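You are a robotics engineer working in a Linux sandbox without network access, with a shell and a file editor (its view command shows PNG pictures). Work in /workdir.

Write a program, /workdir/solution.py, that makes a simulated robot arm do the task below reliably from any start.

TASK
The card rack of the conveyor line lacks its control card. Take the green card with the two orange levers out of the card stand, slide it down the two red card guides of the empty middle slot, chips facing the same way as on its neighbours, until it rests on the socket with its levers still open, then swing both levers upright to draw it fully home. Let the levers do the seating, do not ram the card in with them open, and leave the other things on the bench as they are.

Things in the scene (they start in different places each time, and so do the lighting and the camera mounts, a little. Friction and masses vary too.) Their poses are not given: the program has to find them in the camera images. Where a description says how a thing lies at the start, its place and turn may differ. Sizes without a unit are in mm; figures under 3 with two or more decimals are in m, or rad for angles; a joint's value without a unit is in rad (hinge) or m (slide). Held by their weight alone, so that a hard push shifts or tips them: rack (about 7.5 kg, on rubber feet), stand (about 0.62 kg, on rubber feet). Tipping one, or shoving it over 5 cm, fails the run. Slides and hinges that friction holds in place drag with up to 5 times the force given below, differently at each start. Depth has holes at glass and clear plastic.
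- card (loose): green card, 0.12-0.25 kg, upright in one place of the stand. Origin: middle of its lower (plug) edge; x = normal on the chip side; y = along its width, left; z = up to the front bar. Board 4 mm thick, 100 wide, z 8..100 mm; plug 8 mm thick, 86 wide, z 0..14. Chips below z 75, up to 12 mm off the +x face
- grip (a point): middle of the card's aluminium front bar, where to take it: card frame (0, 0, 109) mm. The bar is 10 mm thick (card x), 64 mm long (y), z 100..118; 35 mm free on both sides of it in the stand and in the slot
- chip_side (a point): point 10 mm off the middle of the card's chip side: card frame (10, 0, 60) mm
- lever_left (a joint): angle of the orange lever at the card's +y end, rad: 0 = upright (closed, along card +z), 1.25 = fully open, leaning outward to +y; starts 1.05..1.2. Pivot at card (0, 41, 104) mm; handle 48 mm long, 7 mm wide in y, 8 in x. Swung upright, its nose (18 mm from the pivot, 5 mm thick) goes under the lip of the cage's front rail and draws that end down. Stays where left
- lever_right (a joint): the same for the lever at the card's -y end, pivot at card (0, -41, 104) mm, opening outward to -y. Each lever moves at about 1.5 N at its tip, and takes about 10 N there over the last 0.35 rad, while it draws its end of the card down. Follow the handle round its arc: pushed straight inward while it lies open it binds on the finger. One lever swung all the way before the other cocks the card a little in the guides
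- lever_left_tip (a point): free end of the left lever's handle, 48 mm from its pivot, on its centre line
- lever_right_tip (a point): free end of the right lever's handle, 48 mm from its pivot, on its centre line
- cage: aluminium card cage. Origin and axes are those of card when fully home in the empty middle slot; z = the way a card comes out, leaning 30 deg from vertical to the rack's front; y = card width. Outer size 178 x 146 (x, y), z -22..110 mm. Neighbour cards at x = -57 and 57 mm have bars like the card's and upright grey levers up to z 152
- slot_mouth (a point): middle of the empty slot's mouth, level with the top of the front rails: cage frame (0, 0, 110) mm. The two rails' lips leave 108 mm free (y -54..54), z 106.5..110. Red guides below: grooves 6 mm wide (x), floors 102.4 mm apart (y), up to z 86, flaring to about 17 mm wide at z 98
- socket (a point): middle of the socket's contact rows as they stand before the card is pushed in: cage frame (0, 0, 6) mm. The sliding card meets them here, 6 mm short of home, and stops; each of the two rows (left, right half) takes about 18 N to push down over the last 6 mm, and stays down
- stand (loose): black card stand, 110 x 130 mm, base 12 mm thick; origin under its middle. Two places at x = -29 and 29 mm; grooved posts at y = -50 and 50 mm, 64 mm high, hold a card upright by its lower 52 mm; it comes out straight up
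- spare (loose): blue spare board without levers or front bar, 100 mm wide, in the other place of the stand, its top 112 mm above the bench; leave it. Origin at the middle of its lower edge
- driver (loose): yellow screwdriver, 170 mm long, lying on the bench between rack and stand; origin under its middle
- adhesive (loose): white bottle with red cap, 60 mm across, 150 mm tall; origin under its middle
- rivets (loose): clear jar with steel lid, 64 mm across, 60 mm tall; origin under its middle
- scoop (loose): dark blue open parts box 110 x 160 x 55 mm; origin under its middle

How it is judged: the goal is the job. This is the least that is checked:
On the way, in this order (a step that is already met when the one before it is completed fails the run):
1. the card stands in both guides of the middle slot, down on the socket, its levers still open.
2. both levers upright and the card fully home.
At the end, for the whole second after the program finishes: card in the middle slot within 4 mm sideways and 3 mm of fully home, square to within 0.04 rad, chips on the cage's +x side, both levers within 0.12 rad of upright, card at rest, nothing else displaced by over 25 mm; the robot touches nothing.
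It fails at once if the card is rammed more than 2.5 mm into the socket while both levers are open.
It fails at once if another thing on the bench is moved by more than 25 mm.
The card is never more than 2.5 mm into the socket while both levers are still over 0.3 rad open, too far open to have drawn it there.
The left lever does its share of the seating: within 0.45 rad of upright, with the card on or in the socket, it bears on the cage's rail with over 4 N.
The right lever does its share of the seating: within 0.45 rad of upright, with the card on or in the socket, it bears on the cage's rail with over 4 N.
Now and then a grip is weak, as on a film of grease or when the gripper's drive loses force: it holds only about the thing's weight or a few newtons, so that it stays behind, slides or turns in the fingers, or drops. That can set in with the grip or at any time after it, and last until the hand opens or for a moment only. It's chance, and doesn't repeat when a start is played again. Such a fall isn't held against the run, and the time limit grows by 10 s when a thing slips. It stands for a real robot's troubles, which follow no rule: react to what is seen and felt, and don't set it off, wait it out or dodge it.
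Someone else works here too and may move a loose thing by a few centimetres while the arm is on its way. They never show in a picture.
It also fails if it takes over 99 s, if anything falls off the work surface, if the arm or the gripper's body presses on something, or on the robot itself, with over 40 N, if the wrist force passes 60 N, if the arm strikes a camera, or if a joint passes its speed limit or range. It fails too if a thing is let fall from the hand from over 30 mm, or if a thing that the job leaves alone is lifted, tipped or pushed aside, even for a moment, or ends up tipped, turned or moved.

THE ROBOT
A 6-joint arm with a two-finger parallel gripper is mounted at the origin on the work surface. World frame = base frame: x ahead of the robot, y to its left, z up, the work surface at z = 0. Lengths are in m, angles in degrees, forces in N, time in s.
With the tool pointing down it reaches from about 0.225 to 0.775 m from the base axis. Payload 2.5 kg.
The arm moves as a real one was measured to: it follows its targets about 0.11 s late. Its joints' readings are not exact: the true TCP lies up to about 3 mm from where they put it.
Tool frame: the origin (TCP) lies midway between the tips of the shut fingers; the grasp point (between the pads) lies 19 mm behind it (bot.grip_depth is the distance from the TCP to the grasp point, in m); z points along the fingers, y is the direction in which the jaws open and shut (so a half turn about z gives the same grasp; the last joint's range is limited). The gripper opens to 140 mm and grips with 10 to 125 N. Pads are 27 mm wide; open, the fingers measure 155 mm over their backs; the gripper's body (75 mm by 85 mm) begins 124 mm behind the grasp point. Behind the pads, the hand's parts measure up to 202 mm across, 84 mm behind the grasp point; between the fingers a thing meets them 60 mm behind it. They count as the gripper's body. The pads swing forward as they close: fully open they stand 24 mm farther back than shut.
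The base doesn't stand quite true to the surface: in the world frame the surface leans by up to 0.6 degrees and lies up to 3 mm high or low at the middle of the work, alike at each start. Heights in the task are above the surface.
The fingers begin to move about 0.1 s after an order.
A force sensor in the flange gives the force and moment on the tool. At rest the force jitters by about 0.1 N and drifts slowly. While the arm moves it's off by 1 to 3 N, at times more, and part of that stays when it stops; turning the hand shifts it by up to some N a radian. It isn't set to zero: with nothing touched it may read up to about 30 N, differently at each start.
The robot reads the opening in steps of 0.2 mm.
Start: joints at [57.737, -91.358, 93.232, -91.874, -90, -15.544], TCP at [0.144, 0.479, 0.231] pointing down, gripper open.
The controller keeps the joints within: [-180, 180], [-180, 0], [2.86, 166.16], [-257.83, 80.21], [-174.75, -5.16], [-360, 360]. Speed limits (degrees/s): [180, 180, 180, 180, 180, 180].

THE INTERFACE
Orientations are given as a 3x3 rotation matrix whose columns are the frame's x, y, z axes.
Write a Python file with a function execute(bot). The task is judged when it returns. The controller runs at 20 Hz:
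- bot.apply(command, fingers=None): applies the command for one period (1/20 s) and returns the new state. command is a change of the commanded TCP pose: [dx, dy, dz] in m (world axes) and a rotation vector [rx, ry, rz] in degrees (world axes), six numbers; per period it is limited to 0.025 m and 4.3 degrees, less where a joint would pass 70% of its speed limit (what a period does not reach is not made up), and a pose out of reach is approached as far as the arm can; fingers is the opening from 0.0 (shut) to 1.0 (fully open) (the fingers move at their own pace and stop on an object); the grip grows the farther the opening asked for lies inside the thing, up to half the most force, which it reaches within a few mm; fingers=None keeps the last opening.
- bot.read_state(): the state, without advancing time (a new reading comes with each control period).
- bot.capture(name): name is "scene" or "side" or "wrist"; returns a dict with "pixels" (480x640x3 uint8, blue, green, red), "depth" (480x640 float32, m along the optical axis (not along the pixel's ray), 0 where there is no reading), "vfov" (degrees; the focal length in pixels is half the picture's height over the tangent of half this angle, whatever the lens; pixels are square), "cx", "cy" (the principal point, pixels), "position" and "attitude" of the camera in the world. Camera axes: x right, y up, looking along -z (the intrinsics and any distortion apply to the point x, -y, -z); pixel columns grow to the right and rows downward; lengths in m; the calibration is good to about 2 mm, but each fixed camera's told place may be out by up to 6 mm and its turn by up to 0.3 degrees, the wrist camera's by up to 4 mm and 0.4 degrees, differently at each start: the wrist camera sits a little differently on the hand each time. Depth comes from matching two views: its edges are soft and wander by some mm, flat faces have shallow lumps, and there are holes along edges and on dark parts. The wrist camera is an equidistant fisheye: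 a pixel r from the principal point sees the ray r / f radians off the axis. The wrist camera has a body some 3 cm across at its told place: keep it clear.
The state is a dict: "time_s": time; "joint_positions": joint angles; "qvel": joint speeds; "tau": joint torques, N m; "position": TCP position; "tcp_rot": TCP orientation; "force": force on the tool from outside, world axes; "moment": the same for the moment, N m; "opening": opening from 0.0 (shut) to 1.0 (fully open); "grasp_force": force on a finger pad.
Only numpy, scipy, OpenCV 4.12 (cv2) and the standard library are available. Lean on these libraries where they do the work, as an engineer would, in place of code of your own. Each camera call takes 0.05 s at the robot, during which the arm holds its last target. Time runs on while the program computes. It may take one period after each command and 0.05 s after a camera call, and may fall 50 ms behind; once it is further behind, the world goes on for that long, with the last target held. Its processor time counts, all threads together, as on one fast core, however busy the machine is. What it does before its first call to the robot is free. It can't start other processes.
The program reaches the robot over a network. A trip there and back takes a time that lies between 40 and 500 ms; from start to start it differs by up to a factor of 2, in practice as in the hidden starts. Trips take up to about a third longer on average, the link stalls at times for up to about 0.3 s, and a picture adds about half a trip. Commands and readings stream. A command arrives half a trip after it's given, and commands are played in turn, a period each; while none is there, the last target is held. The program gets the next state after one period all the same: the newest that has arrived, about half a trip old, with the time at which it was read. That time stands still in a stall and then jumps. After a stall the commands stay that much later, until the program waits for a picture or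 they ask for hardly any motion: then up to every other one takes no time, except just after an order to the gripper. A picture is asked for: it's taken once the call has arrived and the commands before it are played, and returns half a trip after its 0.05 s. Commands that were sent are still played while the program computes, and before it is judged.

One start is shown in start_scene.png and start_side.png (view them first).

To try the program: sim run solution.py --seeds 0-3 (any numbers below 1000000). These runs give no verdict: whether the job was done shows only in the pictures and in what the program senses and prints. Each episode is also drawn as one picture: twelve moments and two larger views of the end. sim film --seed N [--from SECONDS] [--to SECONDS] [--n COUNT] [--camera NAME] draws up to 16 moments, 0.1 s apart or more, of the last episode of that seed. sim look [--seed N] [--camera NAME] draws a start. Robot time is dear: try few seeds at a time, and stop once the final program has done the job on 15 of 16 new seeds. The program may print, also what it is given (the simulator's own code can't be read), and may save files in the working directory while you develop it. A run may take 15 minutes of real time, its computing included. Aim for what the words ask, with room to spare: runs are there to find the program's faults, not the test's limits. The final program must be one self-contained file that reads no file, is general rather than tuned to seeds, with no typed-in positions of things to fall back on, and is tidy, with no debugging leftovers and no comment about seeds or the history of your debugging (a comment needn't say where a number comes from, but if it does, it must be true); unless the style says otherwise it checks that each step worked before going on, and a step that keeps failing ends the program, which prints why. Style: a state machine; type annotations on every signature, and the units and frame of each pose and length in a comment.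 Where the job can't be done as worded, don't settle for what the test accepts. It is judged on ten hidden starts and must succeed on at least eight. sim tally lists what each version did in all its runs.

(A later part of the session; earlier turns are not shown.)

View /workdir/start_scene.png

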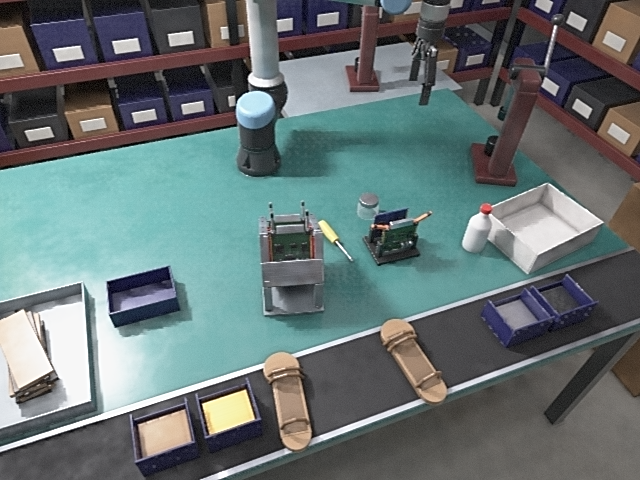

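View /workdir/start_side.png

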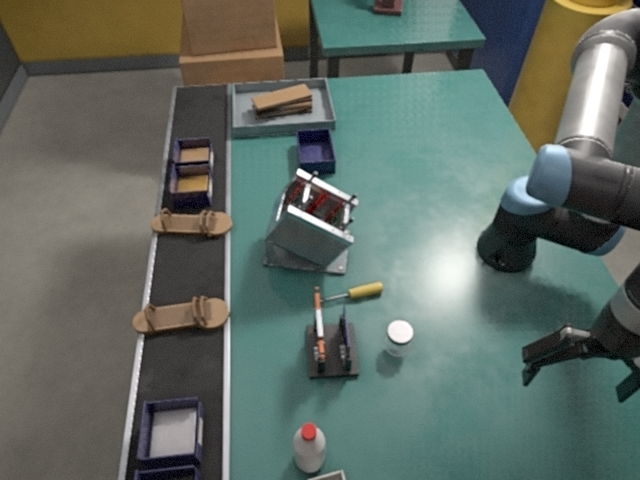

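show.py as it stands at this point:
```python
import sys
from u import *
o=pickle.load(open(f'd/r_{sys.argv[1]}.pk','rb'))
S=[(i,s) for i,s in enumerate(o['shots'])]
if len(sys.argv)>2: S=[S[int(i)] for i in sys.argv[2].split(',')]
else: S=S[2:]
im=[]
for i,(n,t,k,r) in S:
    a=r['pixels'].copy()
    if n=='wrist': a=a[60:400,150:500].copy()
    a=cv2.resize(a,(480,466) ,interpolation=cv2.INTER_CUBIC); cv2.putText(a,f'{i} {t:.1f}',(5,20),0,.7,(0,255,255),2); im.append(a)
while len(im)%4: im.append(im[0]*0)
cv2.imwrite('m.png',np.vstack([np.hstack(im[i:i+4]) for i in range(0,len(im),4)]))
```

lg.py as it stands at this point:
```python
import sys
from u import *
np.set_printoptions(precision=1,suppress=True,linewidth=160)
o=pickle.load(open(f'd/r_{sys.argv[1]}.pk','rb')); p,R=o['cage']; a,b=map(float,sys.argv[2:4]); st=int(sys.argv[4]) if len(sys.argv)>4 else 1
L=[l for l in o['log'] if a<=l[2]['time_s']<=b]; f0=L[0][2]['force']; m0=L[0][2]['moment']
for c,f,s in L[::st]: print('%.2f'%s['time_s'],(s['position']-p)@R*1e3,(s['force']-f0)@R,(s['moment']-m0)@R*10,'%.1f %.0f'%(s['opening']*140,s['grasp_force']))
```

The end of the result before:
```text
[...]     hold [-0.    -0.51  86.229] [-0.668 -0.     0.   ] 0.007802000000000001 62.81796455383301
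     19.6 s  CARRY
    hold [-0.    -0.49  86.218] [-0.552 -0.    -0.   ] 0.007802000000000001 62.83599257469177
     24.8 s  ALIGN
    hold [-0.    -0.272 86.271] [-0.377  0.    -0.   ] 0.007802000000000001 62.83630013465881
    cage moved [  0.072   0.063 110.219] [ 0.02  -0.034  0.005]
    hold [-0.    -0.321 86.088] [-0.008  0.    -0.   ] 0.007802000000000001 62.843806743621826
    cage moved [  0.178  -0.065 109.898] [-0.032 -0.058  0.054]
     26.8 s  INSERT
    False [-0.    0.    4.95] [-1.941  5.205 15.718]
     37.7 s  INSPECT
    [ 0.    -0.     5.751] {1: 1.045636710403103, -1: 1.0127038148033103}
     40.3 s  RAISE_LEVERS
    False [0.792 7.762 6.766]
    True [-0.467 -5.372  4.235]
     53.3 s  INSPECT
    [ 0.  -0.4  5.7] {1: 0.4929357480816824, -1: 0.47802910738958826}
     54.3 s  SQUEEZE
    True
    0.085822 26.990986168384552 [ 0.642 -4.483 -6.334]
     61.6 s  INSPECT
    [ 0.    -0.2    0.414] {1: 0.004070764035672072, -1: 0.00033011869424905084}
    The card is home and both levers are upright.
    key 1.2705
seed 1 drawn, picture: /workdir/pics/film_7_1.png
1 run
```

```bash
cd /workdir; python3 show.py 1.2705 7,8,9,12,13,14,15,16,17; python3 lg.py 1.2705 27 36.6 4;echo; python3 lg.py 1.2705 42.6 46 2; echo; python3 lg.py 1.2705 48.5 51.5 2;echo; python3 lg.py 1.2705 56 60.5 2
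```

View /workdir/m.png

```text
27.02 [  0.   -0.6 198.1] [0. 0. 0.] [0. 0. 0.] 7.8 63
27.23 [  0.1  -0.6 197.6] [ 0.1 -0.1  0.1] [ 0.   0.1 -0. ] 7.8 63
27.43 [  0.   -0.6 195.7] [-0.4  0.8  0.2] [ 0.1  0.1 -0. ] 7.8 63
27.63 [  0.   -0.6 193.7] [-0.3  0.7  0.3] [0.  0.1 0.1] 7.8 63
27.83 [  0.   -0.6 191.7] [0.2 0.8 0.3] [ 0.1 -0.   0. ] 7.8 63
28.02 [  0.   -0.6 189.8] [0.1 0.9 0.1] [ 0.  -0.1 -0. ] 7.8 63
28.23 [  0.   -0.6 187.7] [ 0.2  0.3 -0.6] [-0.1  0.2 -0.1] 7.8 63
28.43 [  0.   -0.6 185.8] [-0.4 -0.2  0.4] [ 0.   0.1 -0. ] 7.8 63
28.63 [  0.   -0.6 183.8] [-0.3  0.4  0.1] [-0.   0.1  0.1] 7.8 63
28.83 [  0.   -0.6 181.8] [-0.3  0.7 -0.3] [0.  0.1 0. ] 7.8 63
29.02 [  0.   -0.6 180. ] [ 0.3  0.8 -0.3] [-0.   0.1 -0. ] 7.8 63
29.23 [  0.   -0.6 177.8] [ 0.1  0.6 -0.3] [-0.   0.1 -0. ] 7.8 63
29.43 [  0.   -0.6 175.9] [-0.3  0.7  0.6] [0.1 0.  0. ] 7.8 63
29.62 [  0.   -0.6 173.9] [-0.   0.5  0.3] [0.1 0.  0. ] 7.8 63
29.82 [  0.   -0.6 171.9] [-0.7  0.5  0.1] [0.1 0.2 0.1] 7.8 63
30.02 [  0.   -0.6 169.9] [-0.5  0.2  0.7] [ 0.2  0.1 -0. ] 7.8 63
30.23 [  0.   -0.6 167.8] [-0.1  1.3  0. ] [0.  0.1 0.1] 7.8 63
30.43 [  0.1  -0.6 165.9] [ 0.6  0.7 -0.3] [ 0.1  0.1 -0.1] 7.8 63
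30.62 [  0.   -0.6 163.9] [ 0.1  0.9 -0. ] [0.  0.1 0.1] 7.8 63
30.83 [  0.   -0.6 161.8] [0.4 0.6 0.2] [ 0.1  0.1 -0.1] 7.8 63
31.02 [  0.1  -0.6 159.9] [-0.6  0.5 -0.2] [-0.  0.  0.] 7.8 63
31.23 [  0.1  -0.6 157.9] [-0.4  0.7  0.7] [ 0.1 -0.   0. ] 7.8 63
31.43 [  0.1  -0.6 153.8] [0.  0.4 1. ] [0.2 0.  0.1] 7.8 63
31.62 [  0.1  -0.6 149.2] [-0.5  0.7  0.6] [0.2 0.1 0.1] 7.8 63
31.83 [  0.1  -0.6 144.2] [-0.1  1.2  0.7] [ 0.2 -0.   0. ] 7.8 63
32.03 [  0.1  -0.6 139.4] [-0.2  0.5  0.3] [ 0.1  0.1 -0.1] 7.8 63
32.23 [  0.1  -0.6 134.6] [-0.2  0.2  0.9] [0.1 0.  0. ] 7.8 63
32.42 [  0.1  -0.6 130. ] [0.  1.4 0.5] [ 0.2  0.  -0. ] 7.8 63
32.62 [  0.1  -0.6 125.4] [-0.7  0.7  0.8] [0.2 0.  0. ] 7.8 63
32.83 [  0.1  -0.6 120.4] [-0.1  0.9  0.1] [0.1 0.1 0. ] 7.8 63
33.02 [  0.1  -0.6 115.8] [-0.4  0.4  1.2] [0.  0.1 0.1] 7.8 63
33.23 [  0.1  -0.6 110.8] [-0.1  0.6  1.1] [ 0.1  0.  -0.1] 7.8 63
33.43 [  0.1  -0.6 105.8] [-0.5  1.   0.5] [-0.   0.1  0.1] 7.8 63
33.62 [  0.1  -0.6 101.2] [-0.4  0.8  0.7] [0.1 0.  0.2] 7.8 63
33.83 [ 0.1 -0.5 97.9] [-0.2  0.9 -0.1] [0.1 0.  0.1] 7.8 63
34.03 [ 0.1 -0.6 97.2] [-0.1  0.4 -0.4] [-0.  0. -0.] 7.8 63
34.23 [ 0.1 -0.6 96.6] [-0.2  0.4  0.3] [-0.   0.1  0.1] 7.8 63
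34.42 [ 0.1 -0.6 96.1] [-0.3  0.3  0.4] [ 0.   0.1 -0.1] 7.8 63
34.63 [ 0.1 -0.6 95.4] [-0.   0.8  1.5] [ 0.1  0.  -0. ] 7.8 63
34.83 [ 0.1 -0.6 94.9] [-0.3  0.2  0.1] [0.1 0.  0.1] 7.8 63
35.02 [ 0.1 -0.6 94.3] [0.1 0.2 0.6] [0.2 0.1 0. ] 7.8 63
35.23 [ 0.1 -0.6 93.6] [0.1 0.8 0.7] [ 0.2 -0.  -0.1] 7.8 63
35.42 [ 0.1 -0.6 93.1] [-0.1  0.4  0.9] [ 0.1  0.  -0.1] 7.8 63
35.62 [ 0.1 -0.6 92.5] [-0.3  0.5  0.9] [ 0.1  0.1 -0. ] 7.8 63
35.81 [ 0.1 -0.6 91.9] [-0.2  0.8  1.9] [-0.1  0.1 -0. ] 7.8 63
36.02 [ 0.4 -0.8 91.7] [-1.4  4.4 13.9] [12.9  5.4 -0.3] 7.8 64
36.23 [ 0.5 -0.8 91.7] [-1.9  5.2 16.2] [16.   7.  -0.3] 7.8 65
36.43 [ 0.5 -0.8 91.7] [-2.1  5.2 16.3] [16.   7.1 -0.3] 7.8 65

42.62 [ -0.   99.2 113.6] [0. 0. 0.] [0. 0. 0.] 0.0 0
42.73 [ -0.   99.2 113.6] [0.3 0.2 0.2] [ 0.   0.  -0.1] 0.0 0
42.83 [ -0.   99.2 113.6] [-0.1 -0.1  0. ] [ 0. -0. -0.] 0.0 0
42.92 [ -0.   99.1 113.6] [-0.   0.1  0.1] [0.  0.1 0. ] 0.0 0
43.02 [  0.   98.6 113.6] [-0.2  0.1  0.6] [ 0.1  0.  -0. ] 0.0 0
43.12 [  0.   97.4 113.6] [-0.2  0.1  0.1] [ 0.  -0.  -0.1] 0.0 0
43.23 [  0.   96.  113.6] [-0.4  0.8  0.2] [-0.1  0.  -0. ] 0.0 0
43.32 [ -0.   95.4 113.6] [-0.1  0.4  0.2] [-0.2 -0.   0. ] 0.0 0
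43.42 [ -0.   95.  114.5] [ 0.6 -0.  -0.3] [0. 0. 0.] 0.0 0
43.52 [ -0.   94.4 116.1] [ 0.6 -0.3 -0.4] [ 0.   0.1 -0. ] 0.0 0
43.62 [  0.   93.8 117.9] [ 0.3 -0.2 -0.5] [ 0.   0.2 -0.1] 0.0 0
43.72 [  0.   93.2 119.6] [ 0.5 -0.7 -0.5] [ 0.   0.1 -0.1] 0.0 0
43.83 [  0.   92.4 121.5] [ 1.4 -0.9 -0.4] [-0.  -0.  -0.1] 0.0 0
43.91 [ -0.   91.8 122.9] [ 0.5 -0.5 -0.2] [ 1.5 -0.1 -0.2] -0.0 0
44.02 [  0.   90.8 124.9] [ 1.   0.4 -0. ] [ 2.6 -0.9 -0.2] -0.0 0
44.12 [  0.   89.9 126.6] [0.9 0.9 0.1] [ 4.1 -0.9 -0.1] -0.0 1
44.23 [  0.   88.9 128.1] [ 0.2  1.7 -1.8] [ 5.9 -1.  -0. ] -0.0 1
44.33 [ -0.   88.  129.6] [ 0.4  2.3 -2. ] [ 8.9 -0.9 -0. ] -0.0 1
44.42 [ -0.   86.9 131.2] [ 0.2  3.8 -0.4] [12.6 -0.6  0. ] -0.0 2
44.52 [  0.   85.8 132.6] [ 0.1  4.5 -0.4] [16.5 -0.1 -0.1] -0.0 2
44.60 [  0.   84.9 133.7] [ 0.3  5.7 -0.3] [19.6  0.2 -0.1] -0.0 3
44.73 [  0.1  83.4 135.5] [-0.3  7.1  1.4] [24.9  0.7 -0.1] -0.0 4
44.82 [  0.1  82.2 136.7] [-0.1  7.8  2.9] [29.   1.  -0.2] -0.0 4
44.92 [  0.2  80.8 138.1] [-0.3  9.5  5.1] [33.6  1.  -0.2] -0.0 5
45.02 [  0.3  79.5 139.3] [ 0.4 10.5  7. ] [37.3  0.9 -0. ] -0.0 6
45.12 [  0.4  77.9 140.6] [ 0.  12.2  8.9] [41.1  0.7 -0.1] -0.0 6
45.23 [  0.4  76.2 141.8] [ 0.1 11.4  9.8] [39.6  0.7  0. ] -0.0 6
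45.32 [  0.5  74.6 142.8] [ 0.6 10.4  9.1] [35.8  0.8 -0. ] -0.0 5
45.42 [  0.4  73.5 143.4] [1.1 8.  7.4] [28.1  0.6  0. ] -0.0 4
45.52 [  0.4  73.2 143.5] [1.  7.9 6.8] [26.9  0.5 -0. ] -0.0 4
45.83 [  0.4  73.2 143.5] [0.6 7.7 6.7] [26.9  0.4 -0. ] -0.0 4
45.93 [  0.3  73.5 143.6] [0.9 6.5 5.5] [21.1  0.1  0. ] -0.0 3

48.52 [  0.2 -99.4 154. ] [0. 0. 0.] [0. 0. 0.] -0.0 0
48.62 [  0.1 -99.3 139.2] [-1.6  1.1 -0.4] [0.1 0.  0.1] -0.0 0
48.72 [ -0.  -99.1 126.6] [-1.3  0.3 -1.2] [0.  0.1 0.1] 0.0 0
48.83 [ -0.1 -99.  116.9] [-0.7  0.7 -1.2] [0.1 0.1 0. ] -0.0 0
48.93 [ -0.1 -99.  113.9] [-0.7  0.4 -0.5] [ 0.  -0.   0.1] -0.0 0
49.03 [ -0.  -99.1 113.6] [-1.   0.3  0.3] [-0.  -0.  -0.1] 0.0 0
49.13 [  0.  -99.1 113.6] [-0.7 -0.2 -0. ] [ 0.  -0.1 -0. ] 0.0 0
49.23 [  0.  -99.1 113.6] [-0.6  0.3  0.1] [ 0.1 -0.  -0. ] 0.0 0
49.33 [  0.  -99.1 113.6] [-0.6 -0.1 -0.1] [-0.  -0.  -0.1] 0.0 0
49.42 [  0.  -99.  113.6] [-0.4 -0.5  0. ] [-0.2  0.  -0.1] -0.0 0
49.53 [ -0.  -98.  113.5] [-0.2 -0.2 -0.6] [-0.  -0.  -0.1] 0.0 0
49.63 [  0.  -96.6 113.6] [-0.8  0.2 -0. ] [0.1 0.  0.1] -0.0 0
49.72 [  0.  -95.7 113.6] [-0.6 -0.1  0.2] [ 0.2 -0.  -0.1] -0.0 0
49.81 [ -0.  -95.2 113.7] [-0.6 -0.5 -0.3] [-0.1  0.1 -0.1] 0.0 0
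49.93 [ -0.  -94.7 115.2] [-0.7 -0.  -0.4] [-0. -0. -0.] -0.0 0
50.02 [  0.  -94.2 116.9] [-1.   0.8 -0.6] [ 0.1  0.  -0.1] -0.0 0
50.12 [  0.  -93.5 118.7] [-1.1  0.5 -0.3] [0.1 0.  0. ] 0.0 0
50.23 [  0.  -92.8 120.5] [-0.8 -0.2 -0.6] [-0.6  0.  -0. ] -0.0 0
50.33 [  0.  -92.  122.4] [-1.   0.6 -0.6] [-0.8  0.   0. ] -0.0 0
50.43 [  0.  -91.1 124.1] [-0.4  0.6 -0.6] [-1.  0. -0.] -0.0 0
50.52 [  0.  -90.3 125.6] [-0.5 -0.5 -0.3] [-2.  -0.2  0. ] -0.0 0
50.63 [  0.  -89.3 127.4] [-0.4 -1.4 -1. ] [-3.5 -0.1 -0. ] -0.0 1
50.73 [ -0.  -88.3 128.9] [-0.7 -1.8 -1.3] [-5.7 -0.5 -0.1] -0.0 1
50.83 [ -0.  -87.2 130.6] [-0.2 -1.9 -1.7] [-7.6 -0.4  0.1] -0.0 1
50.92 [ -0.  -86.3 131.9] [-0.1 -2.1 -1.7] [-9.  -0.4  0.1] -0.0 1
51.02 [  0.  -85.1 133.5] [-0.1 -2.6 -0.9] [-10.7  -0.4   0.1] -0.0 2
51.13 [  0.  -83.7 135.2] [-0.6 -3.  -0.8] [-12.8  -0.1   0.1] -0.0 2
51.23 [  0.1 -82.6 136.5] [-1.1 -3.8 -0.2] [-14.2  -0.    0. ] -0.0 2
51.33 [  0.1 -81.2 138. ] [-1.2 -4.4  0.9] [-16.   0.  -0.] -0.0 2
51.43 [  0.1 -79.8 139.4] [-1.  -4.6  1.4] [-17.4   0.2   0.1] -0.0 3

56.03 [  0.1   0.  150.3] [0. 0. 0.] [0. 0. 0.] 139.9 0
56.13 [  0.1   0.  147. ] [-0.1  0.5 -0.4] [0.  0.1 0.1] 139.9 0
56.23 [  0.1   0.  143.3] [ 0.7 -0.   0.2] [-0.  -0.1  0. ] 139.9 0
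56.33 [  0.    0.  138.8] [-0.   0.1 -0.1] [ 0.  -0.1  0. ] 139.9 0
56.42 [  0.    0.  134.2] [ 0.  -0.2 -0.6] [ 0.1  0.  -0. ] 139.9 0
56.53 [  0.    0.  129.2] [-0.1 -0.3 -1.2] [0.  0.1 0.1] 139.9 0
56.63 [  0.    0.  125.1] [-0.1 -0.1 -1. ] [ 0.1  0.1 -0. ] 139.9 0
56.73 [  0.    0.  121.5] [ 0.1  0.2 -0.4] [-0. -0.  0.] 139.9 0
56.83 [ -0.    0.  118.7] [-0.   0.   0.1] [-0.1 -0.1  0.1] 139.9 0
56.92 [ -0.    0.1 117.1] [-0.   0.2  0.3] [-0.  -0.1  0.1] 139.9 0
57.03 [ -0.    0.1 116.2] [-0.5  0.8  0. ] [-0.  -0.   0.1] 139.9 0
57.13 [ -0.1   0.  116.4] [-0.5 -0.2 -0.4] [-1.7  0.2  0. ] 139.1 0
57.23 [  0.   -0.1 117.2] [-0.4  0.4  0.3] [-2.3  0.5 -0. ] 137.1 3
57.33 [  0.2  -0.2 118.1] [-0.1  1.9  6.4] [ 3.9  1.1 -0.2] 135.3 5
57.43 [  0.5  -0.3 119.3] [ 0.   3.3 11.7] [10.5  1.  -0.2] 133.3 7
57.53 [  0.8  -0.4 120.4] [ 0.3  5.3 17.7] [17.   0.9 -0.3] 131.5 8
57.62 [  0.7  -0.8 121.2] [ 0.   0.7 15.1] [-0.5  1.6 -0.4] 129.5 7
57.73 [  0.6  -0.7 121.9] [ 0.8  1.2 11.8] [1.8 1.6 0. ] 127.3 6
57.83 [  0.6  -0.7 122.5] [ 0.4  1.2 11.6] [1.5 1.3 0.1] 125.3 6
57.93 [  0.6  -0.7 123.3] [-0.1  1.  13. ] [1.7 1.7 0.1] 123.3 7
58.03 [  0.7  -0.9 124.1] [-1.1  1.6 17.2] [ 4.1  3.2 -0.1] 121.3 8
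58.13 [  0.8  -1.  125. ] [-0.9  1.4 18.7] [ 3.7  3.6 -0.2] 119.5 9
58.23 [  0.8  -0.9 125.6] [-1.1  1.7 17.3] [3.6 2.8 0.1] 117.5 9
58.33 [  0.8  -0.9 126.2] [-0.5  2.4 17.7] [5.7 3.  0.2] 115.5 9
58.43 [  0.7  -0.9 126.8] [-0.8  1.3 15.9] [3.5 2.7 0. ] 113.4 8
58.53 [  0.7  -0.8 127.3] [-0.7  2.  15.5] [4.6 2.6 0.1] 111.4 8
58.62 [  0.7  -0.8 127.9] [-0.8  1.7 15.9] [4.5 2.8 0.1] 109.4 8
58.73 [  0.7  -0.8 128.4] [-0.1  0.8 13.4] [2.7 1.7 0.1] 107.4 8
58.83 [  0.7  -0.7 128.9] [-0.4  0.5 12.4] [2.1 1.8 0.1] 105.4 7
58.92 [  0.7  -0.7 129.4] [-0.4  1.  12.3] [1.8 1.6 0. ] 103.4 7
59.03 [  0.6  -0.7 129.9] [-0.4  0.4 10.7] [0.6 0.8 0.1] 101.4 7
59.13 [  0.6  -0.6 130.4] [-0.   0.3  9.6] [-0.2  0.2  0.1] 99.4 7
59.15 [  0.6  -0.6 130.4] [-0.1  0.7 10.8] [-0.1 -0.1  0.1] 98.9 7
59.33 [  0.5  -0.6 131.1] [0.3 0.1 8.1] [-1.8 -1.2  0.2] 95.4 7
59.42 [  0.5  -0.5 131.2] [ 1.2 -0.7  4.6] [-5.4 -3.3  0.3] 95.3 7
59.53 [  0.5  -0.4 131.6] [ 1.1 -0.6  4.8] [-4.7 -3.5  0.3] 92.8 8
59.63 [  0.4  -0.4 131.9] [ 2.1 -0.6  1.7] [-7.1 -5.2  0.5] 90.8 8
59.73 [  0.4  -0.3 132.2] [ 2.2 -3.1 -2.2] [-17.3  -7.8   0.6] 89.0 11
59.83 [  0.1  -0.4 132.5] [ 1.5 -2.8 -3.6] [-19.8  -4.1   0.4] 87.1 18
59.93 [  0.1  -0.5 132.8] [ 1.8 -3.7 -6.4] [-21.3  -3.4   0.3] 85.8 27
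60.02 [  0.1  -0.5 132.8] [ 1.9 -3.8 -7.3] [-22.7  -6.1   0.7] 85.8 27
60.13 [  0.   -0.5 132.8] [ 0.3 -4.  -6.8] [-22.7  -2.9   0.3] 85.8 27
60.23 [  0.   -0.5 132.8] [ 0.7 -4.2 -6.9] [-23.2  -5.2   0.7] 85.8 27
60.33 [  0.   -0.5 132.8] [ 1.3 -3.8 -7.3] [-23.   -6.1   0.7] 85.8 27
60.42 [  0.   -0.5 132.8] [ 0.2 -4.  -7.1] [-23.   -3.8   0.5] 85.8 27
```

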